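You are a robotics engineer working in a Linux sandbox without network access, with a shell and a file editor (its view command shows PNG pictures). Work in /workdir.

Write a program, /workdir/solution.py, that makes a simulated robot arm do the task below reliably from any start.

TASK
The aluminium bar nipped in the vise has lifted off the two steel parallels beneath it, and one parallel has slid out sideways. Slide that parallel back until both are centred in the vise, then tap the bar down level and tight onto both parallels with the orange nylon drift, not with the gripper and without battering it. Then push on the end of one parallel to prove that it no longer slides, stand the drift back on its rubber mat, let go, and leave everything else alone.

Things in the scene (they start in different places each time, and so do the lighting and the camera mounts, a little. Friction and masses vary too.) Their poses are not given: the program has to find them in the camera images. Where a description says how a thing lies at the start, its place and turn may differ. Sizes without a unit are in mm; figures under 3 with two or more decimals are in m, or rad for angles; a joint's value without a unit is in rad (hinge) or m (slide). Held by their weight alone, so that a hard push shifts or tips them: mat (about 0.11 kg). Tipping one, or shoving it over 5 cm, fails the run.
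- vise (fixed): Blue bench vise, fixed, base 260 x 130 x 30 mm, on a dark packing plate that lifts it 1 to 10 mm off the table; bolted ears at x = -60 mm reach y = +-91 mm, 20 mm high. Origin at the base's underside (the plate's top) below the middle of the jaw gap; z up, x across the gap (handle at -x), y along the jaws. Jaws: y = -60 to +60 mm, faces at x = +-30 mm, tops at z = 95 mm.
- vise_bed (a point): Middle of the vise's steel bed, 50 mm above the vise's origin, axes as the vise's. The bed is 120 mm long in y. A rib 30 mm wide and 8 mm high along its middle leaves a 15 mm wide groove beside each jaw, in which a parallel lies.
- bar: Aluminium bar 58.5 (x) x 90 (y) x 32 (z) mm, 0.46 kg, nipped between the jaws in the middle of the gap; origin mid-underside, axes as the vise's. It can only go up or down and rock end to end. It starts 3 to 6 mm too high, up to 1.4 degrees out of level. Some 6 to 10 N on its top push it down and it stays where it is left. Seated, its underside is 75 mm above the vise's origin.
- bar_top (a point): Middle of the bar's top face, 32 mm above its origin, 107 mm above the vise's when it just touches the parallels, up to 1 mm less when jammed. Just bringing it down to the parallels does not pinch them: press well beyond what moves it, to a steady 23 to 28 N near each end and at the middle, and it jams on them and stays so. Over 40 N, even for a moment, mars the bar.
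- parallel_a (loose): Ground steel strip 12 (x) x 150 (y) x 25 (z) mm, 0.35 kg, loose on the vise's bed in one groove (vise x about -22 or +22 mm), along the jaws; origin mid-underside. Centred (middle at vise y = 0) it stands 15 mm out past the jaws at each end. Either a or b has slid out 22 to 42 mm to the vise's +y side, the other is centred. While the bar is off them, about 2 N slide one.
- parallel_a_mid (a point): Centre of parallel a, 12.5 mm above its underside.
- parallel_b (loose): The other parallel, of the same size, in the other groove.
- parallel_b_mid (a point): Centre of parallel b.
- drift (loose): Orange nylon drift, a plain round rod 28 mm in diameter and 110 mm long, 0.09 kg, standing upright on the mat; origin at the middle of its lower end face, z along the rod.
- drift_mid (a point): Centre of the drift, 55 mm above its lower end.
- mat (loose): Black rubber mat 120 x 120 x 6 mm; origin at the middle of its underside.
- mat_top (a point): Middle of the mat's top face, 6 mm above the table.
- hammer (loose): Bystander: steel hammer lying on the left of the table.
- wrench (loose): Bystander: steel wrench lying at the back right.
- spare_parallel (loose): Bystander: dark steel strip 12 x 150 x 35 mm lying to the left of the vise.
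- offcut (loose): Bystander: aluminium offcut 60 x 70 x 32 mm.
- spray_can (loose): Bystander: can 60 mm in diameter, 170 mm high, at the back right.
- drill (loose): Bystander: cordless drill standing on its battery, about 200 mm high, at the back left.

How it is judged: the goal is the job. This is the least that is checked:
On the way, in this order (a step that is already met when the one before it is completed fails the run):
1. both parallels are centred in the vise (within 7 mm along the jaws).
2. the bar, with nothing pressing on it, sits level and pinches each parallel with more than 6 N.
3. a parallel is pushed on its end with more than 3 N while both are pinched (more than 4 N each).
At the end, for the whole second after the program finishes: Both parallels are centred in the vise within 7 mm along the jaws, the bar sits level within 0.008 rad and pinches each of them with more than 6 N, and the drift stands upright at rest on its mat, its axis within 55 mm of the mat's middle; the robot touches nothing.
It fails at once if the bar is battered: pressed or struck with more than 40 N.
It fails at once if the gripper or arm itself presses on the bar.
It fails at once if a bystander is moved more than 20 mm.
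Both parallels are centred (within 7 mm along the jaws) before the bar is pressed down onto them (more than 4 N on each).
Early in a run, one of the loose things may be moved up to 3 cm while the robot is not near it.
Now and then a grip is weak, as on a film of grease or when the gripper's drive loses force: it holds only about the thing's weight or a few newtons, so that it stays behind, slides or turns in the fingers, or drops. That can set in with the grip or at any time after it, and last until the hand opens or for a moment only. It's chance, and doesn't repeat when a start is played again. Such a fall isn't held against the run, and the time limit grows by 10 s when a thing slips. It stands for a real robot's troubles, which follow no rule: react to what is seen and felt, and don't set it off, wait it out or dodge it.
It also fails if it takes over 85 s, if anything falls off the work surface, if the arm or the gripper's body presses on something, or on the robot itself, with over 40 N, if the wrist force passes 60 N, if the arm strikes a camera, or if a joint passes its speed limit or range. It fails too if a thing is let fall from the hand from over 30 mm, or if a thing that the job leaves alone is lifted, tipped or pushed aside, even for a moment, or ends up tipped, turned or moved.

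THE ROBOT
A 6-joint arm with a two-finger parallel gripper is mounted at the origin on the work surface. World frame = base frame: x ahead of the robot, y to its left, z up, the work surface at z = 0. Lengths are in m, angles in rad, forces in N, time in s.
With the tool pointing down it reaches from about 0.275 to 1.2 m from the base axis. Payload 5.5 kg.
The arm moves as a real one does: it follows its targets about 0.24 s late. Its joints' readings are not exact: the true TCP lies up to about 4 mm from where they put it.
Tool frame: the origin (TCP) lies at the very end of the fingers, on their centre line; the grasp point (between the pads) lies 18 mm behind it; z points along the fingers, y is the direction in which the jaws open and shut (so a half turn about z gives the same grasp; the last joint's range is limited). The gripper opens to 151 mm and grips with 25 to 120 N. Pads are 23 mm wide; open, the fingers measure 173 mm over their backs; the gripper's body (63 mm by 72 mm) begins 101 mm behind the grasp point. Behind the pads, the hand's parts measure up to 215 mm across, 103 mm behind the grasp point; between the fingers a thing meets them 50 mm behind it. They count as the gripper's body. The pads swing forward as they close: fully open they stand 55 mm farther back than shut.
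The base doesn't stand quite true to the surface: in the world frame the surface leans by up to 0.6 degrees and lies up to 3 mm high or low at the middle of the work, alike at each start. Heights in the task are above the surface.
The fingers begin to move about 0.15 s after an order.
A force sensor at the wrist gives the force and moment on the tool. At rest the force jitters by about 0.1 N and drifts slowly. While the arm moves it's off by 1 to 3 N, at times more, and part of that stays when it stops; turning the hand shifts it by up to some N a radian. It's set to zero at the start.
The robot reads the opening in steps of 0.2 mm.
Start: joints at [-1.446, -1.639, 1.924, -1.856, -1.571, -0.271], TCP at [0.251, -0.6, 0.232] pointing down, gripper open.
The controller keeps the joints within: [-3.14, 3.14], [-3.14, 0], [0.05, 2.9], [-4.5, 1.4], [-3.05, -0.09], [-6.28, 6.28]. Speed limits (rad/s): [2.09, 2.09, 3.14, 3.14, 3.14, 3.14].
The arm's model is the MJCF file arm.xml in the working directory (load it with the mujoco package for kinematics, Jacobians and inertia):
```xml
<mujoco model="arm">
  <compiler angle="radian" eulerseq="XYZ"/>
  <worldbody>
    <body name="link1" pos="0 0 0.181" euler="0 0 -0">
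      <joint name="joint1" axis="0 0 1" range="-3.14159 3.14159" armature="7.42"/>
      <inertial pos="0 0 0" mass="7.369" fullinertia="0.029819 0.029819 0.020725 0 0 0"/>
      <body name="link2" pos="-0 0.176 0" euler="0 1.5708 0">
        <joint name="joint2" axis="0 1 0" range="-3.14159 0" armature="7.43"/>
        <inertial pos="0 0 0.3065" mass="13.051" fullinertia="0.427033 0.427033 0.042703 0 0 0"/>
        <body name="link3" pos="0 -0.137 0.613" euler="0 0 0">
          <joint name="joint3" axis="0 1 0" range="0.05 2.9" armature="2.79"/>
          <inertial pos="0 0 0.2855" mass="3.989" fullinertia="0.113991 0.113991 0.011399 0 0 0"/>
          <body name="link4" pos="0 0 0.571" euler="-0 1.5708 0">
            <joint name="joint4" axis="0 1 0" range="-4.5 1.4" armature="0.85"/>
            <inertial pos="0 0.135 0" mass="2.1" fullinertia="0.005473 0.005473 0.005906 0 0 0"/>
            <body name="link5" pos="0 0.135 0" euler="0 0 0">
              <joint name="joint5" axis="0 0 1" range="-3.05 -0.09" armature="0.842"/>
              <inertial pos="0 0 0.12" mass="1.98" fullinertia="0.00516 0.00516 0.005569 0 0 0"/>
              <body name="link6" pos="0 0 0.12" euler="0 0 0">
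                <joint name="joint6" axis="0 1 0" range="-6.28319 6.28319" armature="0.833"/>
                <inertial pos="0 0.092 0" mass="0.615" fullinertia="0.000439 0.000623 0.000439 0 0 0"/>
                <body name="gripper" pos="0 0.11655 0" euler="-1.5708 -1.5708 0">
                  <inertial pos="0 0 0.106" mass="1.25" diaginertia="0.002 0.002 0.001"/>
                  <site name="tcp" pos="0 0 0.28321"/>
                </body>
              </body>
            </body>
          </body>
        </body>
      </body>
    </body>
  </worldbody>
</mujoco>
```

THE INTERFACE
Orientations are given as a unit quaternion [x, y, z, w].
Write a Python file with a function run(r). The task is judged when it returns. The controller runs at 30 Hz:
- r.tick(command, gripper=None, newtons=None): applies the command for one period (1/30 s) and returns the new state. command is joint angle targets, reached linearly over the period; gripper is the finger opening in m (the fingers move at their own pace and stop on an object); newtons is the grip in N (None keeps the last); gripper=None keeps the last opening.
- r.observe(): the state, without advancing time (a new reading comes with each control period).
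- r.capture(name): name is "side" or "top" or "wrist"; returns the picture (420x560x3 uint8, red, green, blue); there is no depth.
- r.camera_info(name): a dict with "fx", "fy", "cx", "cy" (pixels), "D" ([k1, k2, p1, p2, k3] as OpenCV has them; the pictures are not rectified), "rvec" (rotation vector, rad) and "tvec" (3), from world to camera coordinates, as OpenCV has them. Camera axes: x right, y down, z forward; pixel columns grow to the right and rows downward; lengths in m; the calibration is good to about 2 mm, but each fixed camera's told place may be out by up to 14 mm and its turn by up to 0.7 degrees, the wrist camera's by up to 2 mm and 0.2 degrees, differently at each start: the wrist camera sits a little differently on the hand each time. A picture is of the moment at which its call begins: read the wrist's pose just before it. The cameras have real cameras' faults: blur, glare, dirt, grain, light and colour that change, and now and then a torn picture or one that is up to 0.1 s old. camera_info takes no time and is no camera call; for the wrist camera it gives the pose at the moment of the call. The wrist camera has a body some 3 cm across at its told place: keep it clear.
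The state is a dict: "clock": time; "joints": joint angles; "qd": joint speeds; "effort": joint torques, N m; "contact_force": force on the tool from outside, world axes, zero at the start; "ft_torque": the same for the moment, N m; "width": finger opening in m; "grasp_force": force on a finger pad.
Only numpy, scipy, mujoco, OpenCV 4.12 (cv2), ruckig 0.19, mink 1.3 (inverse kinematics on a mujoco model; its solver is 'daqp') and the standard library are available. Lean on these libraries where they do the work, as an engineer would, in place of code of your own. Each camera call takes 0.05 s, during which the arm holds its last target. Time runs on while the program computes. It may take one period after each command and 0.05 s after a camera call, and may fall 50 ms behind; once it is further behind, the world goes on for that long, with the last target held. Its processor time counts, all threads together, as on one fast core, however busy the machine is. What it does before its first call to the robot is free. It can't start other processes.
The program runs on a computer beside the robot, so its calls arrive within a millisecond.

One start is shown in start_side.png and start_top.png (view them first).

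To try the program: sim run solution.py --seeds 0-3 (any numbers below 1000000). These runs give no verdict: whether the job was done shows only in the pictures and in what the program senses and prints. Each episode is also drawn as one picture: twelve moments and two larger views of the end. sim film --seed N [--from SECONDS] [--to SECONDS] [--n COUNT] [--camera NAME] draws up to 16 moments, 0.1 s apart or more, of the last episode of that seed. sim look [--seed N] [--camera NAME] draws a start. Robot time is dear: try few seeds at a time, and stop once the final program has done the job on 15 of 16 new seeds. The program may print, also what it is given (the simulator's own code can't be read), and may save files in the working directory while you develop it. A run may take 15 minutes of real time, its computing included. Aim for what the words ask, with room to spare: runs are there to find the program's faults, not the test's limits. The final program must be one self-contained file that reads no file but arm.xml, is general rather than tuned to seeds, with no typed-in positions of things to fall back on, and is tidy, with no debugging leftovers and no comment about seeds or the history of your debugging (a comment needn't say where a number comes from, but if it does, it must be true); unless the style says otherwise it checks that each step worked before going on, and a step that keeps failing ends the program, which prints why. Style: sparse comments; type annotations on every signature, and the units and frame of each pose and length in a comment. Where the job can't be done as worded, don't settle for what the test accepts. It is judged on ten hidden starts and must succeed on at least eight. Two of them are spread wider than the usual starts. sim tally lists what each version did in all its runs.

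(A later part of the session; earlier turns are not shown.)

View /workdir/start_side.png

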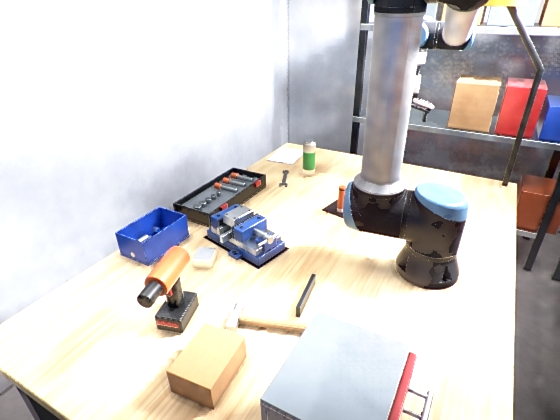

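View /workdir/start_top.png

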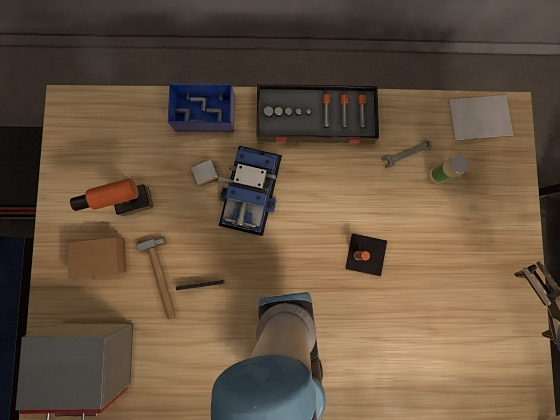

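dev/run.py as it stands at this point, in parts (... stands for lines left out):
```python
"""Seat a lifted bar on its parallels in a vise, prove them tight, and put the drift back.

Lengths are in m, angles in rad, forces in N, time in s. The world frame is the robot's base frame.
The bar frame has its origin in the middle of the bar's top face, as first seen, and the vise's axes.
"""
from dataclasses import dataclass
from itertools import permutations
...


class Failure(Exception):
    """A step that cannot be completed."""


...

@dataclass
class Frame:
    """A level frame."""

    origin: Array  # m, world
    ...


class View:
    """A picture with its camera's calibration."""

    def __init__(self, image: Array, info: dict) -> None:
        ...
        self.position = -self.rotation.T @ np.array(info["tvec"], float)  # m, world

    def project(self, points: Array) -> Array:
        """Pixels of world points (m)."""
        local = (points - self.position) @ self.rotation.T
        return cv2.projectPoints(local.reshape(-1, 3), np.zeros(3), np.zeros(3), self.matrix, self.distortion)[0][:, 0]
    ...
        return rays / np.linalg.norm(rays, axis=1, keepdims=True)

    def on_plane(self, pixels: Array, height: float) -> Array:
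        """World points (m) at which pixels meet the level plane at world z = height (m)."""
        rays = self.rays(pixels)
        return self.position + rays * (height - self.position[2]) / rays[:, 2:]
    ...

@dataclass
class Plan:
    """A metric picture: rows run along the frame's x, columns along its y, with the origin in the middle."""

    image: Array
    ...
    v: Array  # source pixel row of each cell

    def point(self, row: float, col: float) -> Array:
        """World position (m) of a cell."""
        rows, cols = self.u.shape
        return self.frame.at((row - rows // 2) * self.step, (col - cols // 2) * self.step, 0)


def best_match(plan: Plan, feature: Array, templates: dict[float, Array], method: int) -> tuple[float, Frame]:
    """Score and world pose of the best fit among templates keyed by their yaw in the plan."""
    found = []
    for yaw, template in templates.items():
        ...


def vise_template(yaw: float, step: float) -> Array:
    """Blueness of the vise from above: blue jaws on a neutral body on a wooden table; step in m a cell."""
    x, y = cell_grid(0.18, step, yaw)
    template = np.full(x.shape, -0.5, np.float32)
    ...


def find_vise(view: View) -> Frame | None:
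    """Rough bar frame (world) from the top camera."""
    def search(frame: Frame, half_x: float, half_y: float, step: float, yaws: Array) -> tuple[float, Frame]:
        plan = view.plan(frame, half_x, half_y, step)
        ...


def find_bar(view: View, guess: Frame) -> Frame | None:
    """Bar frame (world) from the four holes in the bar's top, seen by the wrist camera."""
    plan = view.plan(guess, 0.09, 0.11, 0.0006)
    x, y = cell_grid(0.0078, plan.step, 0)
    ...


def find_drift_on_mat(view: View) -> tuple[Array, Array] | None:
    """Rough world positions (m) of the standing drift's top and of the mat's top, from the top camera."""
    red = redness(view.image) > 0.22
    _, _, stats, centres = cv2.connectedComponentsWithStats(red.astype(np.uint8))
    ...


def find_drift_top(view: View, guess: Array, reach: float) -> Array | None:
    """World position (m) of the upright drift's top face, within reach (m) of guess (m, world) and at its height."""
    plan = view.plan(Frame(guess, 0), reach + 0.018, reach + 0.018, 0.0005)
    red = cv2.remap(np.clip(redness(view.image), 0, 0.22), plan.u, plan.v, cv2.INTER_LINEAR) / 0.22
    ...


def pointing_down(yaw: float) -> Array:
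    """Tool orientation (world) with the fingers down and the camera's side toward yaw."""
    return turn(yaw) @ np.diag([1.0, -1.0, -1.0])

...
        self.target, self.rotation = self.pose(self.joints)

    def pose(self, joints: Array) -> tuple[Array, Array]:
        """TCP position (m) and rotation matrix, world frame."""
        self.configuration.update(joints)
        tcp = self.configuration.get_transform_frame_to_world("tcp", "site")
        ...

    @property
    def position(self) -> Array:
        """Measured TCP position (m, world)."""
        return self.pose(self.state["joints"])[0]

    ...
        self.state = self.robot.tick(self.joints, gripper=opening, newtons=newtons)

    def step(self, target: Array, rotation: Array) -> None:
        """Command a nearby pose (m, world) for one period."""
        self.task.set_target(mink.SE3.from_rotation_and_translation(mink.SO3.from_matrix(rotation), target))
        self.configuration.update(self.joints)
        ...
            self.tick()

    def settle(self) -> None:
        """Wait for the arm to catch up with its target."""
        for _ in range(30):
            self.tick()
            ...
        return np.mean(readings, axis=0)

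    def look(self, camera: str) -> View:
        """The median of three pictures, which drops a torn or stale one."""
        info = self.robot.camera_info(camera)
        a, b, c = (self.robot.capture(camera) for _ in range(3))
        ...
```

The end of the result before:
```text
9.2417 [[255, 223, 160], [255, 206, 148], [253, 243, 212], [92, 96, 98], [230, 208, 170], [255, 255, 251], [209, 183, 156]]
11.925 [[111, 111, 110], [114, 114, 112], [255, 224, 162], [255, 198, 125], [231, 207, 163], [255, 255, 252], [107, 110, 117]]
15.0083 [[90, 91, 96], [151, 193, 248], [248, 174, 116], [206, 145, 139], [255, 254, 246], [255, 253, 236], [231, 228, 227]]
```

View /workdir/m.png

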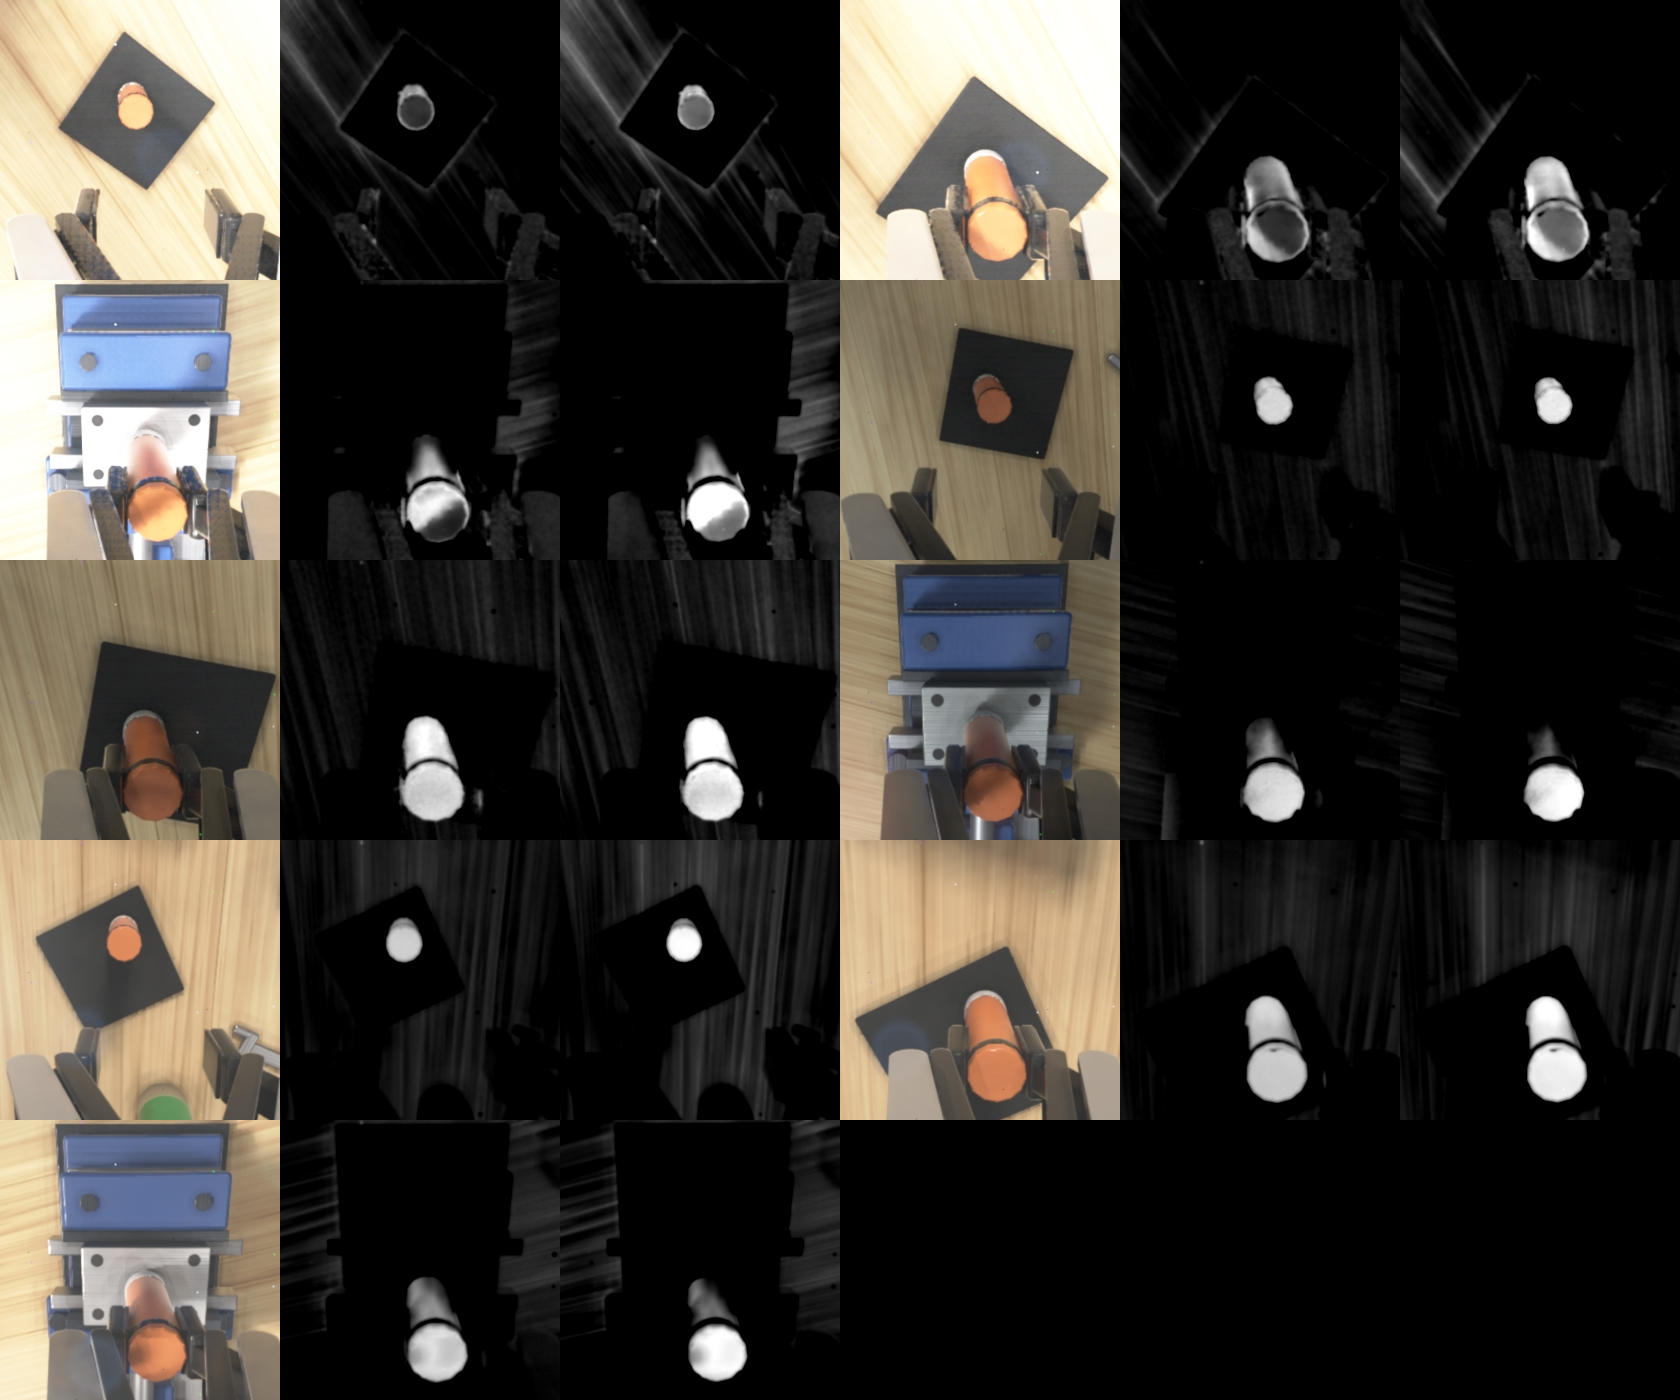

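```bash
cd /workdir; cat > solution.py <<'E'
"""Seat a lifted bar on its parallels in a vise, prove them tight, and put the drift back.

Lengths are in m, angles in rad, forces in N, time in s. The world frame is the robot's base frame.
The bar frame has the vise's axes and its origin in the middle of the bar's top face before it is pressed.
"""
from collections.abc import Callable
from dataclasses import dataclass
from itertools import permutations
from typing import Any

import cv2
import mink
import mujoco
import numpy as np
import ruckig
from scipy.optimize import least_squares
from scipy.spatial.transform import Rotation

Array = np.ndarray

DT = 1 / 30  # s
LAG = 0.24  # s by which the arm follows its targets
JOINT_SPEEDS = 0.7 * np.array([2.09, 2.09, 3.14, 3.14, 3.14, 3.14])  # rad/s
UP = np.array([0.0, 0.0, 1.0])

BAR_TOP = 0.117  # m above the table, the middle of its range
HOLES = np.array([[0.02, 0.034, 0], [0.02, -0.034, 0], [-0.02, -0.034, 0], [-0.02, 0.034, 0]])  # m, bar frame
GROOVES = (-0.022, 0.022)  # m, bar frame x of the parallels
PARALLEL_END = 0.075  # m, bar frame y of a centred parallel's end
PARALLEL_TOP = -0.0365  # m, bar frame z
CENTRED = 0.0035  # m along the jaws, the offset accepted
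PRESS_SPOTS = (0.0, 0.03, -0.03, 0.0)  # m, bar frame y
MAT_TOP = 0.006  # m above the table
DRIFT_RADIUS = 0.014  # m
DRIFT_LENGTH = 0.110  # m
DRIFT_ORANGE = 0.104  # m from the top end; the rest is the white tip

GRIP_DEPTH = 0.045  # m from the drift's top down to the TCP
STICK_OUT = DRIFT_LENGTH - GRIP_DEPTH  # m from the TCP down to the drift's tip
OPENING = 0.056  # m between the pads around the drift
FINGER_LEAN = np.radians(15)  # keeps the finger links clear of the bar while a fingertip pushes
FINGER_BACK = 0.0097  # m, level, from the TCP to the pushing edge of the shut, leaning fingers
SENSOR_TO_TIP = 0.459  # m along the tool from the force sensor to where the drift pushes sideways

GRIP_FORCE = 80.0
PRESS_FORCE = 27.0
PROOF_FORCES = (3.5, 3.25)  # first and second try; a jammed parallel gives way at about 4 N


class Failure(Exception):
    """A step that cannot be completed."""


class Dropped(Exception):
    """The drift is not where it should be."""


# ---------------------------------------------------------------- geometry


def turn(angle: float, axis: str = "z") -> Array:
    return Rotation.from_euler(axis, angle).as_matrix()


def heading(vector: Array) -> float:
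    return float(np.arctan2(vector[1], vector[0]))


def pointing_down(yaw: float) -> Array:
    """Tool orientation (world) with the fingers down and the camera's side toward yaw."""
    return turn(yaw) @ np.diag([1.0, -1.0, -1.0])


@dataclass
class Frame:
    """A level frame."""

    origin: Array  # m, world
    yaw: float  # rad about world z

    def at(self, x: float, y: float, z: float) -> Array:
        """World position (m) of a point given in this frame (m)."""
        return self.origin + turn(self.yaw) @ np.array([x, y, z])


@dataclass
class Plan:
    """A metric picture: rows run along the frame's x, columns along its y, with the origin in the middle."""

    frame: Frame
    step: float  # m a cell
    u: Array  # source pixel column of each cell
    v: Array  # source pixel row of each cell

    def sample(self, image: Array, border: int = cv2.BORDER_REPLICATE) -> Array:
        return cv2.remap(image.astype(np.float32), self.u, self.v, cv2.INTER_LINEAR, borderMode=border)

    def point(self, row: float, col: float) -> Array:
        """World position (m) of a cell."""
        rows, cols = self.u.shape
        return self.frame.at((row - rows // 2) * self.step, (col - cols // 2) * self.step, 0)


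class View:
    """A picture with its camera's calibration."""

    def __init__(self, image: Array, info: dict) -> None:
        self.image = image
        self.matrix = np.array([[info["fx"], 0, info["cx"]], [0, info["fy"], info["cy"]], [0, 0, 1]])
        self.distortion = np.array(info["D"], float)
        self.rotation = cv2.Rodrigues(np.array(info["rvec"], float))[0]
        self.position = -self.rotation.T @ np.array(info["tvec"], float)  # m, world

    def project(self, points: Array) -> Array:
        """Pixels of world points (m)."""
        local = ((points - self.position) @ self.rotation.T).reshape(-1, 3)
        return cv2.projectPoints(local, np.zeros(3), np.zeros(3), self.matrix, self.distortion)[0][:, 0]

    def on_plane(self, pixels: Array, height: float) -> Array:
        """World points (m) at which pixels meet the level plane at world z = height (m)."""
        flat = cv2.undistortPoints(np.array(pixels, float).reshape(-1, 1, 2), self.matrix, self.distortion)[:, 0]
        rays = np.c_[flat, np.ones(len(flat))] @ self.rotation
        return self.position + rays * (height - self.position[2]) / rays[:, 2:]

    def plan(self, frame: Frame, half_x: float, half_y: float, step: float) -> Plan:
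        """The frame's xy plane out to +-half_x and +-half_y (m), at step m a cell."""
        rows, cols = round(half_x / step), round(half_y / step)
        axes = turn(frame.yaw)
        corner = frame.at(-rows * step, -cols * step, 0) - self.position
        cell_to_camera = self.rotation @ np.c_[axes[:, 1] * step, axes[:, 0] * step, corner]
        maps = cv2.initUndistortRectifyMap(self.matrix, self.distortion, np.eye(3), np.linalg.inv(cell_to_camera),
                                           (2 * cols + 1, 2 * rows + 1), cv2.CV_32FC1)
        return Plan(frame, step, *maps)


# ---------------------------------------------------------------- vision


def cell_grid(half: float, step: float, yaw: float = 0.0) -> tuple[Array, Array]:
    """x and y (m), in a frame turned by yaw, of a square template's cells of step m, out to +-half (m)."""
    n = round(half / step)
    x, y = np.mgrid[-n:n + 1, -n:n + 1] * step
    return np.cos(yaw) * x + np.sin(yaw) * y, np.cos(yaw) * y - np.sin(yaw) * x


def best_match(plan: Plan, feature: Array, templates: dict[float, Array], method: int) -> tuple[float, Frame]:
    """Score and world pose of the best fit among templates keyed by their yaw in the plan."""
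    found = []
    for yaw, template in templates.items():
        _, score, _, (col, row) = cv2.minMaxLoc(cv2.matchTemplate(feature, template.astype(np.float32), method))
        half = len(template) // 2
        found.append((score, Frame(plan.point(row + half, col + half), plan.frame.yaw + yaw)))
    return max(found, key=lambda item: item[0])


def vise_template(yaw: float, step: float) -> Array:
    """Blueness of the vise from above: blue jaws on a neutral body on a wooden table; step in m a cell."""
    x, y = cell_grid(0.18, step, yaw)  # m, bar frame
    template = np.full(x.shape, -0.5)
    template[(abs(x + 0.03) < 0.135) & (abs(y) < 0.07)] = 0.15
    template[(abs(x) < 0.035) & (abs(y) < 0.06)] = 0.0
    template[(abs(abs(x) - 0.059) < 0.02) & (abs(y) < 0.06)] = 0.9
    return cv2.GaussianBlur(template, (0, 0), 0.8)


def find_vise(view: View) -> Frame | None:
    """Rough bar frame (world) from the top camera."""
    colour = cv2.GaussianBlur(view.image.astype(np.float32), (0, 0), 1) + 12
    blueness = np.clip(np.log(colour[..., 2] / colour[..., 0]), -0.8, 0.8)

    def search(plan: Plan, degrees: range) -> tuple[float, Frame]:
        templates = {yaw: vise_template(yaw, plan.step) for yaw in np.radians(degrees)}
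        return best_match(plan, plan.sample(blueness), templates, cv2.TM_CCOEFF_NORMED)

    table = Frame(np.array([0.55, 0, 0.09]), 0)  # m, world: the arm's reach, at the height of the jaws
    _, rough = search(view.plan(table, 0.48, 0.7, 0.008), range(-180, 180, 10))
    score, frame = search(view.plan(rough, 0.21, 0.21, 0.004), range(-12, 13, 2))
    return Frame(np.r_[frame.origin[:2], BAR_TOP], frame.yaw) if score > 0.6 else None


def find_bar(view: View, guess: Frame) -> Frame | None:
    """Bar frame (world) from the four holes in the bar's top, seen by the wrist camera."""
    plan = view.plan(guess, 0.09, 0.11, 0.0006)
    spot = cv2.GaussianBlur((np.hypot(*cell_grid(0.0078, plan.step)) > 0.0041).astype(np.float32), (0, 0), 1)
    match = np.pad(cv2.matchTemplate(plan.sample(view.image.mean(2)), spot, cv2.TM_CCOEFF_NORMED), len(spot) // 2)
    peaks = np.argwhere((match > 0.6) & (match == cv2.dilate(match, np.ones((15, 15)))))
    peaks = sorted(peaks, key=lambda peak: -match[tuple(peak)])[:14]

    def vertex(m: Array) -> float:
        return 0.5 * (m[0] - m[2]) / min(m[0] - 2 * m[1] + m[2], -1e-6)

    spots = np.array([plan.point(r + vertex(match[r - 1:r + 2, c]), c + vertex(match[r, c - 1:c + 2]))
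                      for r, c in peaks])  # m, world
    width, length = 2 * HOLES[0, :2]
    along = turn(guess.yaw)[:, 1]
    for first, second in permutations(spots, 2):
        side = first - second
        if abs(np.linalg.norm(side) - length) > 0.004 or side @ along < 0.9 * length:
            continue
        across = np.cross(UP, side) * width / length
        gaps = np.linalg.norm(spots[:, None] - np.array([first, second, second + across, first + across]), axis=2)
        if gaps.min(0).max() > 0.002:
            continue
        pixels = view.project(spots[gaps.argmin(0)])
        fit = least_squares(lambda p: (view.project(p[:3] + HOLES @ turn(p[3]).T) - pixels).ravel(),
                            np.r_[guess.origin, guess.yaw])
        if abs(fit.fun).max() < 1.0 and abs(fit.x[2] - BAR_TOP) < 0.018:
            return Frame(fit.x[:3], fit.x[3])
    return None


def find_parallel(view: View, bar: Frame, groove: float) -> float | None:
    """Offset (m, bar frame y) of the parallel at bar frame x = groove (m), seen by the wrist camera from above."""
    plan = view.plan(Frame(bar.at(groove, 0, PARALLEL_TOP), bar.yaw), 0.018, 0.135, 0.0005)
    colour = np.log(plan.sample(view.image) + 20)
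    x, y = ((np.arange(n) - n // 2) * plan.step for n in plan.u.shape)  # m, from a centred parallel's middle

    def edges(band: Array) -> Array:
        slope = cv2.Sobel(cv2.GaussianBlur(colour[band], (0, 0), 1.5), cv2.CV_32F, 1, 0)
        return np.linalg.norm(np.median(slope, axis=0), axis=1)

    # An end is an edge across the strip that does not run on beside it.
    beside = np.minimum(edges(x > 0.012), edges(x < -0.009))
    ends = cv2.GaussianBlur(np.maximum(edges(abs(x) < 0.005) - beside, 0)[None], (0, 0), 1.5)[0]
    offsets = np.arange(-0.015, 0.048, plan.step)  # m
    near, far = np.interp(offsets + PARALLEL_END, y, ends), np.interp(offsets - PARALLEL_END, y, ends)
    # Slid well out, a parallel has its far end hidden in the vise.
    evidence = np.where(offsets < 0.012, 1.5 * np.sqrt(near * far), near)
    return float(offsets[evidence.argmax()]) if evidence.max() > 0.03 else None


def redness(image: Array) -> Array:
    """How much redder than the table each pixel is; the drift is above 0.2."""
    colour = cv2.GaussianBlur(image.astype(np.float32), (0, 0), 0.7)
    red, green, blue = np.moveaxis(np.log(colour + 15), 2, 0)
    # Where red is clipped by overexposure, the step from blue to green stands in for it.
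    ratio = np.where(colour[..., 0] > 250, np.maximum(red - green, green - blue), red - green)
    wood = ratio[::4, ::4][(green - blue)[::4, ::4] > 0.05]
    return ratio - (np.median(wood) if wood.size else 0.0)


def red_blobs(mask: Array, least_area: float) -> list[Array]:
    """Pixel outlines of the patches in a mask, with the drift's black ring bridged."""
    mask = cv2.morphologyEx(mask.astype(np.uint8), cv2.MORPH_OPEN, np.ones((3, 3)))
    mask = cv2.morphologyEx(mask, cv2.MORPH_CLOSE, np.ones((7, 7)))
    outlines = cv2.findContours(mask, cv2.RETR_EXTERNAL, cv2.CHAIN_APPROX_NONE)[0]
    return [outline[:, 0] for outline in outlines if cv2.contourArea(outline) > least_area]


def mat_template(yaw: float, step: float) -> Array:
    """Darkness of the mat against the table around it; step in m a cell."""
    reach = np.maximum(*np.abs(cell_grid(0.1, step, yaw)))  # m from the mat's middle
    inside, around = (reach < 0.06) & (reach > 0.03), (reach >= 0.06) & (reach < 0.076)
    return inside / inside.sum() - around / around.sum()


def find_mat(view: View, near: Array, hidden: Array) -> tuple[float, Array]:
    """Score and world position (m) of the mat's top, close to near (m, world); hidden masks pixels to ignore."""
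    plan = view.plan(Frame(np.r_[near[:2], MAT_TOP], 0), 0.18, 0.18, 0.003)
    seen = plan.sample(~hidden, cv2.BORDER_CONSTANT) > 0.5
    if not seen.any():
        return 0.0, near
    grey = plan.sample(view.image[..., 1])
    darkness = np.clip((0.55 - grey / (np.percentile(grey[seen], 75) + 1)) * 4, -0.5, 0.5) * seen
    templates = {yaw: mat_template(yaw, plan.step) for yaw in np.radians(np.arange(0, 90, 7.5))}
    score, frame = best_match(plan, darkness.astype(np.float32), templates, cv2.TM_CCORR)
    return score, frame.origin


def find_drift_on_mat(view: View) -> tuple[Array, Array] | None:
    """Rough world positions (m) of the standing drift's top and of the mat's top, from the top camera."""
    red = redness(view.image) > 0.2
    found = []
    for outline in red_blobs(red, 30):
        spot = view.on_plane(outline, 0.075).mean(0)
        if cv2.contourArea(outline) < 500 and 0.25 < np.hypot(*spot[:2]) < 1.0:
            score, mat = find_mat(view, spot, red)
            found.append((score, np.r_[spot[:2], MAT_TOP + DRIFT_LENGTH], mat))
    score, top, mat = max(found, key=lambda item: item[0], default=(0, None, None))
    return (top, mat) if score > 0.52 else None


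def find_drift_top(view: View, guess: Array, reach: float) -> Array | None:
    """World position (m) of the upright drift's top face, within reach (m) of guess (m, world) and at its height."""
    plan = view.plan(Frame(guess, 0), reach + 0.018, reach + 0.018, 0.0005)
    red = plan.sample(np.clip(redness(view.image) / 0.22, 0, 1), cv2.BORDER_CONSTANT)
    x, y = cell_grid(0.018, plan.step)
    radius = np.hypot(x, y)
    disc = (radius < DRIFT_RADIUS) / (radius < DRIFT_RADIUS).sum()
    filled, rough = best_match(plan, red, {0: disc}, cv2.TM_CCORR)
    # Only the half of the rim that faces away from the camera stands out against the background.
    away = rough.origin - view.position
    far = x * away[0] + y * away[1] > 0
    inside, outside = (far & (abs(radius - DRIFT_RADIUS - side) < 0.0015) for side in (-0.0015, 0.0015))
    rim = inside / inside.sum() - outside / outside.sum() + 0.5 * disc
    score, top = best_match(plan, red, {0: rim}, cv2.TM_CCORR)
    return top.origin if filled > 0.45 and score > 0.6 else None


def find_moved_drift(view: View, before: View, old_top: Array) -> Array | None:
    """Rough world position (m) of the drift from the top camera; before shows it with its top at old_top (m, world)."""
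    others = cv2.dilate((redness(before.image) > 0.2).astype(np.uint8), np.ones((7, 7)))
    cv2.circle(others, view.project(old_top - 0.05 * UP)[0].astype(int).tolist(), 25, 0, -1)
    red = redness(view.image)
    found = []
    for outline in red_blobs((red > 0.22) & (others == 0), 40):
        spot = view.on_plane(outline, 0.03).mean(0)
        if cv2.contourArea(outline) < 700 and 0.25 < np.hypot(*spot[:2]) < 1.0 and spot[0] > 0:
            patch = cv2.fillPoly(np.zeros_like(others), [outline], 1) > 0
            found.append(((red[patch] - 0.22).sum(), spot))
    return max(found, key=lambda item: item[0])[1] if found else None


def drift_outline(view: View, near: Array) -> Array | None:
    """Pixel outline of the drift in a wrist picture, close to near (m, world)."""
    outlines = red_blobs(redness(view.image) > 0.18, 500)
    expected = view.project(near)[0]
    return min(outlines, key=lambda outline: np.linalg.norm(outline.mean(0) - expected), default=None)


def fit_drift(views: list[View], outlines: list[Array], near: Array) -> tuple[Array, Array] | None:
    """World position (m) of the drift's top end and the unit vector to its tip, close to near (m, world)."""
    angles = np.linspace(0, 2 * np.pi, 24, endpoint=False)
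    circle = np.c_[np.cos(angles), np.sin(angles)]
    rims = np.vstack([np.c_[DRIFT_RADIUS * circle, np.full(24, z)] for z in (-DRIFT_ORANGE / 2, DRIFT_ORANGE / 2)])
    extents = [(outline @ circle.T).max(0) + 0.5 for outline in outlines]

    def misfit(p: Array) -> Array:
        points = p[:3] + rims @ (turn(p[3]) @ turn(p[4], "y")).T
        return np.concatenate([(v.project(points) @ circle.T).max(0) - e for v, e in zip(views, extents)])

    spread = views[0].on_plane(outlines[0], near[2])
    yaw = heading(np.linalg.svd(spread - spread.mean(0), full_matrices=False)[2][0])
    fits = [least_squares(misfit, np.r_[near, yaw, tilt], x_scale=[0.01, 0.01, 0.01, 0.2, 0.2], loss="soft_l1",
                          max_nfev=30) for tilt in (0.05, np.pi / 2)]
    fit = min(fits, key=lambda candidate: candidate.cost)
    if np.mean(abs(fit.fun)) > 2.0:
        return None
    middle, axis = fit.x[:3], (turn(fit.x[3]) @ turn(fit.x[4], "y"))[:, 2]

    def darkest(sign: float) -> float:
        pixels = views[0].project(middle + DRIFT_RADIUS * UP + np.outer(sign * np.linspace(0.02, 0.046, 27), axis))
        return cv2.remap(views[0].image[..., 0], pixels[None].astype(np.float32), None, cv2.INTER_LINEAR).min()

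    # A lying drift has its black ring near the top end.
    if axis[2] > 0 if abs(axis[2]) > 0.7 else darkest(1) < darkest(-1):
        axis = -axis
    return middle - axis * DRIFT_ORANGE / 2, axis


# ---------------------------------------------------------------- motion


class Arm:
    """Cartesian motion and sensing. Poses are of the TCP in the world frame, in m."""

    def __init__(self, robot: Any) -> None:
        self.robot = robot
        self.configuration = mink.Configuration(mujoco.MjModel.from_xml_path("arm.xml"))
        self.task = mink.FrameTask("tcp", "site", position_cost=1.0, orientation_cost=1.0)
        self.state = robot.observe()
        self.joints = np.array(self.state["joints"])
        self.target, self.rotation = self.pose(self.joints)
        self.holding = False

    def pose(self, joints: Array) -> tuple[Array, Array]:
        """TCP position (m) and rotation matrix, world frame."""
        self.configuration.update(joints)
        tcp = self.configuration.get_transform_frame_to_world("tcp", "site")
        return tcp.translation().copy(), tcp.rotation().as_matrix()

    def solve(self, target: Array, rotation: Array, joints: Array, iterations: int) -> Array:
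        """Joint angles for a pose (m, world) that lies close to that of joints."""
        self.task.set_target(mink.SE3.from_rotation_and_translation(mink.SO3.from_matrix(rotation), target))
        self.configuration.update(joints)
        for _ in range(iterations):
            change = mink.solve_ik(self.configuration, [self.task], 1.0, "daqp", damping=1e-9)
            self.configuration.integrate_inplace(change, 1.0)
        return self.configuration.q.copy()

    def position(self) -> Array:
        """Measured TCP position (m, world)."""
        return self.pose(self.state["joints"])[0]

    def force(self) -> Array:
        """Force on the tool (world), with the sensor's offset still in it."""
        return np.array(self.state["contact_force"])

    def tip_force(self) -> Array:
        """Level force (world) at the upright drift's tip, from the moment, which is less noisy than the force."""
        return np.cross(UP, self.state["ft_torque"]) / SENSOR_TO_TIP

    def tick(self, opening: float | None = None, newtons: float | None = None) -> None:
        """One control period; opening in m between the pads."""
        self.state = self.robot.tick(self.joints, gripper=opening, newtons=newtons)
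        if self.holding and self.state["width"] < DRIFT_RADIUS:
            self.holding = False
            raise Dropped("the drift slid out of the fingers")

    def step(self, target: Array, rotation: Array) -> None:
        """Command a nearby pose (m, world) for one period."""
        self.joints, self.target, self.rotation = self.solve(target, rotation, self.joints, 2), target, rotation
        self.tick()

    def move(self, target: Array, rotation: Array | None = None, speed: float = 0.6, guard: float = np.inf) -> bool:
        """Move straight to a pose (m, world) at up to speed (m/s); back out, with False, on a force over guard."""
        start, facing, resting = self.target, self.rotation, self.force()
        swing = Rotation.from_matrix((facing if rotation is None else rotation) @ facing.T).as_rotvec()
        length = max(np.linalg.norm(target - start), 0.3 * np.linalg.norm(swing), 1e-6)  # m

        def along(share: float) -> tuple[Array, Array]:
            return start + share * (target - start), Rotation.from_rotvec(share * swing).as_matrix() @ facing

        joints, parts = self.joints, 1 + int(length / 0.06)
        for part in range(1, parts + 1):
            point, attitude = along(part / parts)
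            last, joints = joints, self.solve(point, attitude, joints, 3)
            if np.linalg.norm(self.pose(joints)[0] - point) > 0.002:
                raise Failure(f"{np.round(target, 3)} is out of the arm's reach")
            speed = min(speed, (JOINT_SPEEDS * length / parts / (abs(joints - last) + 1e-9)).min())

        request, profile = ruckig.InputParameter(1), ruckig.Trajectory(1)
        request.current_position, request.target_position = [0.0], [length]
        request.max_velocity, request.max_acceleration, request.max_jerk = [speed], [1.5], [10.0]
        ruckig.Ruckig(1).calculate(request, profile)
        for time in np.arange(DT, profile.duration + DT, DT):
            self.step(*along(profile.at_time(min(time, profile.duration))[0][0] / length))
            if np.linalg.norm(self.force() - resting) > guard:
                self.move(start, facing)
                return False
        return True

    def rise(self, height: float, speed: float = 0.6) -> None:
        """Move straight up to at least world z = height (m), at up to speed (m/s)."""
        if self.target[2] < height:
            self.move(np.r_[self.target[:2], height], speed=speed)

    def settle(self) -> None:
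        """Wait for the arm to catch up with its target."""
        for _ in range(25):
            self.tick()
            if np.linalg.norm(self.position() - self.target) < 0.0005 and np.abs(self.state["qd"]).max() < 0.012:
                return

    def average(self, sense: Callable[[], Array]) -> Array:
        """Mean of a reading over a moment at rest."""
        readings = []
        for _ in range(4):
            self.tick()
            readings.append(sense())
        return np.mean(readings, axis=0)

    def push(self, direction: Array, newtons: float, reach: float, give: float) -> bool:
        """Push down or sideways (world) with a steady force.

        False if the TCP goes farther than reach (m) in all, or than give (m) once in contact.
        """
        sense, stiffness = (self.force, 14000.0) if direction[2] else (self.tip_force, 5000.0)  # N/m
        self.settle()
        zero, start = self.average(sense), self.position()
        pending, steady = 0.0, 0
        for _ in range(round(8 / DT)):
            felt, travel = (zero - sense()) @ direction, (self.position() - start) @ direction
            if felt > 0.15 * newtons:
                reach = min(reach, travel + give)
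            steady = steady + 1 if abs(felt - newtons) < 0.04 * newtons else 0
            if travel > reach or steady * DT > 0.5:
                return travel <= reach
            # Travel that is commanded but still to come counts as force already, so the lag causes no overshoot.
            advance = 8.0 * ((newtons - felt) / stiffness - pending) * DT
            pending += advance - pending * DT / LAG
            self.step(self.target + advance * direction, self.rotation)
        return False

    def touch_down(self, floor: float) -> None:
        """Creep down until something carries the load, or to world z = floor (m)."""
        self.settle()
        zero = self.average(self.force)
        while self.target[2] > floor and (self.force() - zero)[2] < 2.5:
            self.step(self.target - 0.008 * DT * UP, self.rotation)
        self.step(np.r_[self.target[:2], self.position()[2]], self.rotation)

    def fingers(self, opening: float) -> None:
        """Let go and bring the pads to opening (m), or shut them on whatever lies between."""
        self.holding = False
        for _ in range(14):
            self.tick(opening, GRIP_FORCE)

    def grasp(self) -> None:
        self.settle()
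        self.fingers(0.0)
        if abs(self.state["width"] - 2 * DRIFT_RADIUS) > 0.006:
            self.fingers(OPENING)
            raise Dropped("the fingers missed the drift")
        self.holding = True

    def look(self, camera: str) -> View:
        """The median of three pictures, which drops a torn or stale one."""
        info = self.robot.camera_info(camera)
        a, b, c = (self.robot.capture(camera) for _ in range(3))
        return View(np.maximum(np.minimum(a, b), np.minimum(np.maximum(a, b), c)), info)

    def look_from(self, target: Array, yaw: float) -> View:
        """A wrist picture with the TCP at rest at target (m, world), pointing down."""
        self.move(target, pointing_down(yaw))
        self.settle()
        return self.look("wrist")


# ---------------------------------------------------------------- the job


class Job:
    """The steps of the job and what has been learnt about the scene."""

    def __init__(self, arm: Arm) -> None:
        self.arm = arm
        self.home = arm.target  # m, world; out of the top camera's way
        for _ in range(4):
            self.overview = arm.look("top")
            vise, drift = find_vise(self.overview), find_drift_on_mat(self.overview)
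            if vise and drift:
                break
        else:
            raise Failure("the top camera does not show the " + ("drift on its mat" if vise else "vise"))
        self.bar = vise
        self.drift, self.mat = drift  # m, world: the drift's top when last seen standing, and the mat's top
        self.first_drift = self.drift  # m, world: its top in the overview
        self.proof_spot = (GROOVES[0], PARALLEL_END)  # m, bar frame x and y of the end that is to be pushed
        self.contact = 0.0  # m, world z of the TCP when the drift's tip meets the bar
        self.top_in_hand = np.zeros(3)  # m, tool frame: where the camera put the drift's top when it was grasped

    def measure_parallels(self) -> list[float]:
        """Refine the bar frame and return each parallel's offset (m, bar frame y)."""
        for x, y in ((-0.045, -0.016), (-0.03, -0.004), (-0.06, -0.028), (-0.03, -0.028)):  # m, bar frame
            view = self.arm.look_from(self.bar.at(x, y, 0.095), self.bar.yaw)
            bar = find_bar(view, self.bar)
            if bar:
                self.bar = bar
                offsets = [find_parallel(view, bar, groove) for groove in GROOVES]
                if None not in offsets:
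                    return offsets
        raise Failure("the wrist camera cannot make out the bar and the parallels")

    def slide_parallel(self, groove: float, side: float, end: float) -> None:
        """Push the parallel at bar frame x = groove (m) from side (+-1 in y) until that end is at y = end (m)."""
        arm, bar = self.arm, self.bar
        clear = side * (PARALLEL_END + FINGER_BACK + (0.05 if side > 0 else 0.022))  # m, bar frame y
        stop, height = end + side * FINGER_BACK, PARALLEL_TOP - 0.013  # m, bar frame y and z
        arm.move(bar.at(groove, clear, 0.04), pointing_down(bar.yaw) @ turn(-side * FINGER_LEAN, "x"))
        if not (arm.move(bar.at(groove, clear, height), speed=0.3, guard=12)
                and arm.move(bar.at(groove, stop, height), speed=0.04, guard=12)):
            raise Failure("something blocks the parallel or the way to it")
        arm.settle()
        arm.move(bar.at(groove, stop + side * 0.01, height))
        arm.rise(bar.origin[2] + 0.04)

    def centre_parallels(self) -> None:
        self.arm.tick(0.0, GRIP_FORCE)
        offsets = self.measure_parallels()
        ends = {}  # m, bar frame y at which the fingers last left an end, by groove and side
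        for _ in range(4):
            offset, groove = max(zip(offsets, GROOVES), key=lambda item: abs(item[0]))
            side = 1.0 if offset >= 0 else -1.0
            repeat = (groove, side) in ends and abs(offset) < 0.008
            end = ends[groove, side] = ends[groove, side] - offset if repeat else side * PARALLEL_END
            self.slide_parallel(groove, side, end)
            self.proof_spot = (groove, end if side > 0 else end + 2 * PARALLEL_END)
            offsets = self.measure_parallels()
            if np.abs(offsets).max() <= CENTRED:
                print(f"Parallels centred, offsets {np.round(np.array(offsets) * 1000, 1)} mm.")
                return
        raise Failure("the parallels will not come to the middle")

    def clear_yaw(self, point: Array) -> float:
        """Tool yaw at which the fingers open alongside the vise, not toward it, at point (m, world)."""
        local = turn(-self.bar.yaw) @ (point - self.bar.origin)
        toward = np.clip(local, [-0.16, -0.06, 0], [0.1, 0.06, 0]) - local  # m, to the vise's footprint
        return self.bar.yaw + (heading(toward) if toward[:2].any() else 0.0)

    def sight_drift(self) -> None:
        """Update the standing drift's and the mat's positions with the wrist camera."""
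        self.arm.tick(OPENING)
        self.arm.rise(self.bar.origin[2] + 0.06)
        for _ in range(3):
            above = Frame(self.drift, self.clear_yaw(self.drift))
            view = self.arm.look_from(above.at(-0.035, 0, 0.12), above.yaw)
            top = find_drift_top(view, self.drift, 0.07)
            if top is None:
                break
            self.drift = top
            if np.linalg.norm(top - above.origin) < 0.035:
                hidden = redness(view.image) > 0.2
                hidden[175:, 130:480] = True  # the hand
                score, mat = find_mat(view, top, hidden)
                if score > 0.52 and np.linalg.norm(mat - self.mat) < 0.07:
                    self.mat = mat
                return
        raise Dropped("the drift is not standing where it was")

    def held_top(self) -> Array | None:
        """Where the wrist camera puts the held drift's top (m, tool frame), taken to be at its usual depth."""
        position, rotation = self.arm.pose(self.arm.state["joints"])
        top = find_drift_top(self.arm.look("wrist"), position + GRIP_DEPTH * UP, 0.022)
        return None if top is None else rotation.T @ (top - position)

    def take_hold(self) -> None:
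        self.arm.grasp()
        top = self.held_top()
        self.top_in_hand = -GRIP_DEPTH * UP if top is None else top

    def slip(self) -> float:
        """How far (m) the drift may have slid in the fingers; 0 if it has kept its place."""
        top = self.held_top()
        # From the camera's slant, a slide along the fingers shows as a shift across them of about half as much.
        slide = 0.035 if top is None else 2.1 * np.linalg.norm(top - self.top_in_hand)
        return slide if slide > 0.005 else 0.0

    def pick_drift(self) -> None:
        """Grasp the standing drift, and test the grip by leaning on it before lifting."""
        arm = self.arm
        self.sight_drift()
        arm.move(self.drift + 0.02 * UP)
        for _ in range(3):
            if not arm.move(self.drift - GRIP_DEPTH * UP, speed=0.2, guard=12):
                raise Dropped("the fingers struck something on the way down to the drift")
            arm.settle()
            unloaded = arm.average(arm.force)[2]
            self.take_hold()
            for _ in range(25):
                if arm.force()[2] - unloaded > 6 and arm.state["grasp_force"] > 0.7 * GRIP_FORCE:
                    self.contact = self.bar.origin[2] + STICK_OUT
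                    return
                arm.step(arm.target - 0.002 * DT * UP, arm.rotation)
            print("The grip is weak: gripping again.")
            arm.fingers(OPENING)
        raise Failure("the fingers cannot get a firm grip on the drift")

    def carry(self, point: Array, yaw: float) -> None:
        """Bring the drift over point (m, world) with its tip clear of the vise."""
        height = self.bar.origin[2] + STICK_OUT + 0.025  # m, world z
        self.arm.rise(height, speed=0.3)
        self.arm.move(np.r_[point[:2], height], pointing_down(yaw), speed=0.4)
        self.arm.settle()

    def grip_again_on_bar(self) -> None:
        """Let go of the drift, which stands on the bar, and grasp it at the proper depth."""
        print("The drift slipped: gripping again.")
        self.arm.fingers(0.04)
        self.contact = self.bar.origin[2] - 0.003 + STICK_OUT
        self.arm.move(np.r_[self.arm.target[:2], self.contact], speed=0.1)
        self.take_hold()

    def hover_over_bar(self) -> None:
        self.carry(self.bar.origin, self.bar.yaw)
        if self.slip():
            self.arm.touch_down(self.bar.origin[2] + STICK_OUT - 0.018)
            self.grip_again_on_bar()
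            self.carry(self.bar.origin, self.bar.yaw)

    def seat_bar(self) -> None:
        """Press in the middle, near each end and in the middle again, until all come to the same depth."""
        arm = self.arm
        self.hover_over_bar()
        for _ in range(4):
            gap, give, depths = 0.005, 0.009, []  # m
            for y in PRESS_SPOTS:
                arm.rise(self.contact + gap)
                arm.move(np.r_[self.bar.at(0, y, 0)[:2], self.contact + gap], speed=0.2)
                if not arm.push(-UP, PRESS_FORCE, gap + give + 0.003, give):
                    self.grip_again_on_bar()
                    break
                depths.append(arm.position()[2])
                self.contact, gap, give = depths[-1] + 0.0005, 0.002, 0.003
            else:
                if np.ptp(depths) < 0.001:
                    print(f"Bar seated, depths within {np.ptp(depths) * 1000:.2f} mm.")
                    return
        raise Failure("the bar will not press down firm and level")

    def parallel_holds(self, newtons: float) -> bool:
        """Push the side of the drift against a parallel's end and tell whether the parallel stays put."""
        arm = self.arm
        groove, end = self.proof_spot
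        self.hover_over_bar()
        above = np.r_[self.bar.at(groove, end + DRIFT_RADIUS + 0.0035, 0)[:2], arm.target[2]]  # m, world
        beside = np.r_[above[:2], self.contact - 0.045]  # m, world: the tip 13 mm below the parallel's top
        arm.move(above, speed=0.3)
        if not arm.move(beside, speed=0.2, guard=12):
            return False
        held = arm.push(-turn(self.bar.yaw)[:, 1], newtons, 0.009, 0.001)
        arm.move(beside)
        return held

    def prove_tight(self) -> None:
        for attempt, newtons in enumerate(PROOF_FORCES):
            if attempt:
                print("The push did not hold: pressing the bar again.")
                self.seat_bar()
            if self.parallel_holds(newtons):
                print(f"The parallel holds against {newtons} N.")
                return
        raise Failure("the parallel does not hold against a push")

    def put_back(self) -> None:
        """Stand the drift in the middle of the mat, back off, and see that it stands there."""
        arm = self.arm
        self.carry(self.mat, self.clear_yaw(self.mat))
        standing = self.mat + STICK_OUT * UP  # m, world: the TCP with the drift on the mat
        arm.move(standing + (0.008 + self.slip()) * UP, speed=0.2, guard=12)
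        arm.touch_down(standing[2] - 0.018)
        arm.fingers(OPENING)
        self.drift = self.mat + DRIFT_LENGTH * UP
        arm.rise(self.drift[2] + 0.08, speed=0.3)
        arm.settle()
        if find_drift_top(arm.look("wrist"), self.drift, 0.012) is None:
            raise Dropped("the drift did not stay standing on the mat")

    def locate_drift(self) -> tuple[Array, Array]:
        """World position (m) of the lost drift's top end, and the unit vector from there to its tip."""
        arm = self.arm
        height = self.bar.origin[2] + 0.13  # m, world z
        for attempt in range(3):
            arm.rise(height)
            arm.tick(0.15)
            if attempt:
                arm.move(np.r_[self.home[:2], height], pointing_down(heading(self.home)))
            arm.settle()
            near = find_moved_drift(arm.look("top"), self.overview, self.first_drift)
            if near is None:
                continue
            views, outlines = [], []
            for side in (-0.05, 0.05):  # m, across the line from the base
                above = Frame(np.r_[near[:2], height], heading(near))
                view = arm.look_from(above.at(0, side, 0), above.yaw)
                outline = drift_outline(view, near)
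                if outline is not None:
                    views.append(view)
                    outlines.append(outline)
                    near = view.on_plane(outline, near[2]).mean(0)
            pose = fit_drift(views, outlines, near) if len(views) == 2 else None
            if pose:
                return pose
        raise Failure("the drift is lost")

    def stand_up(self, top: Array, axis: Array) -> None:
        """Stand the lying drift on the mat; top (m, world) is its top end, axis the unit vector to its tip."""
        arm = self.arm
        grip = 0.04  # m from the top end
        square = pointing_down(heading(axis)) @ turn(np.arcsin(axis[2]), "y")
        pick = top + grip * axis + 0.007 * square[:, 2]  # m, world
        pick[2] = max(pick[2], 0.006)
        arm.tick(0.048)
        arm.move(np.r_[pick[:2], arm.target[2]], square)
        arm.move(pick - 0.03 * square[:, 2])
        if not arm.move(pick, speed=0.035, guard=8):
            raise Failure("the fallen drift lies where the fingers cannot get around it")
        arm.grasp()

        # Lay it on the mat with its top end toward the open side of the table, and grasp it again at 45 degrees.
        lying = Frame(self.mat, heading(self.mat) + np.pi / 2)
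        pivot = lying.at(grip - DRIFT_LENGTH / 2, 0, DRIFT_RADIUS)  # m, world, on the drift's axis
        arm.rise(self.bar.origin[2] + 0.03)
        arm.move(np.r_[pivot[:2], arm.target[2]], pointing_down(lying.yaw))
        arm.move(pivot, speed=0.3)
        arm.touch_down(pivot[2] - 0.012)
        pivot[2] = arm.target[2] + 0.007
        arm.fingers(0.036)
        slanted = pointing_down(lying.yaw) @ turn(np.pi / 4, "y")
        arm.move(pivot + 0.002 * slanted[:, 2], slanted)
        arm.grasp()

        # Half a turn about the slanted tool's axis brings it upright.
        arm.move(self.mat + 0.13 * UP)
        quarter = turn(-np.copysign(np.pi / 2, arm.joints[5]))
        for _ in range(2):
            arm.move(arm.target, arm.rotation @ quarter)
        standing = self.mat + (DRIFT_LENGTH - grip) * UP + 0.002 * slanted[:, 2]  # m, world
        arm.move(standing + 0.009 * UP, speed=0.2)
        arm.touch_down(standing[2] - 0.012)
        arm.fingers(OPENING)
        arm.move(arm.target - 0.05 * slanted[:, 2] + 0.04 * UP)
        self.drift = self.mat + DRIFT_LENGTH * UP

    def recover_drift(self) -> None:
        top, axis = self.locate_drift()
        if axis[2] < -0.95:
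            self.drift = top
        elif abs(axis[2]) < 0.5:
            self.stand_up(top, axis)
        else:
            raise Failure("the fallen drift leans on something and cannot be picked up")

    def with_drift(self, step: Callable[[], None]) -> None:
        """Do a step with the drift in hand, fetching it first and again whenever it is lost."""
        for attempt in range(4):
            try:
                if attempt:
                    self.recover_drift()
                if not self.arm.holding:
                    self.pick_drift()
                step()
                return
            except Dropped as why:
                print(f"Looking for the drift: {why}.")
        raise Failure("the drift keeps getting away")


def run(r: Any) -> None:
    try:
        job = Job(Arm(r))
        job.centre_parallels()
        try:
            job.with_drift(job.seat_bar)
            job.with_drift(job.prove_tight)
        finally:
            if job.arm.holding:
                job.with_drift(job.put_back)
        print("Done: the drift stands on its mat.")
    except Failure as why:
        print(f"Stopped: {why}.")
E
cat > dev/mk.sh <<'E'
cat solution.py ${1:-/dev/null} dev/wrap.py > dev/run.py
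E
sh dev/mk.sh; sim run dev/run.py --seeds 3-6
```

```text
seed 3: ran (49.12 s, 0.07 s of it while the program computed)
  peaks (forces smoothed over 0.04 s; joint_speed as a share of its limit): {'wrist_N': 27.05, 'joint_speed': 0.65}
  printed:
    log 756797
    8.1 Parallels centred, offsets [1.5 0.5] mm.
    33.0 Bar seated, depths within 0.10 mm.
    40.0 The parallel holds against 3.5 N.
    47.7 Done: the drift stands on its mat.
seed 4: ran (2.02 s, 0.12 s of it while the program computed)
  peaks (forces smoothed over 0.04 s; joint_speed as a share of its limit): {'wrist_N': 0.03, 'joint_speed': 0.0}
  printed:
    log 799342
    0.0 Stopped: the top camera does not show the drift on its mat.
seed 5: ran (27.65 s, 0.08 s of it while the program computed)
  peaks (forces smoothed over 0.04 s; joint_speed as a share of its limit): {'wrist_N': 2.38, 'joint_speed': 0.66}
  printed:
    log 118159
    26.2 Stopped: the parallels will not come to the middle.
seed 6: ran (49.33 s, 0.07 s of it while the program computed)
  peaks (forces smoothed over 0.04 s; joint_speed as a share of its limit): {'wrist_N': 27.03, 'joint_speed': 0.64}
  printed:
    log 570114
    8.1 Parallels centred, offsets [0.5 0.5] mm.
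    33.0 Bar seated, depths within 0.11 mm.
    40.2 The parallel holds against 3.5 N.
    47.9 Done: the drift stands on its mat.
seed 3 drawn, picture: /workdir/pics/film_14_3.png
seed 5 drawn, picture: /workdir/pics/film_14_5.png
seed 6 drawn, picture: /workdir/pics/film_14_6.png
4 run
```

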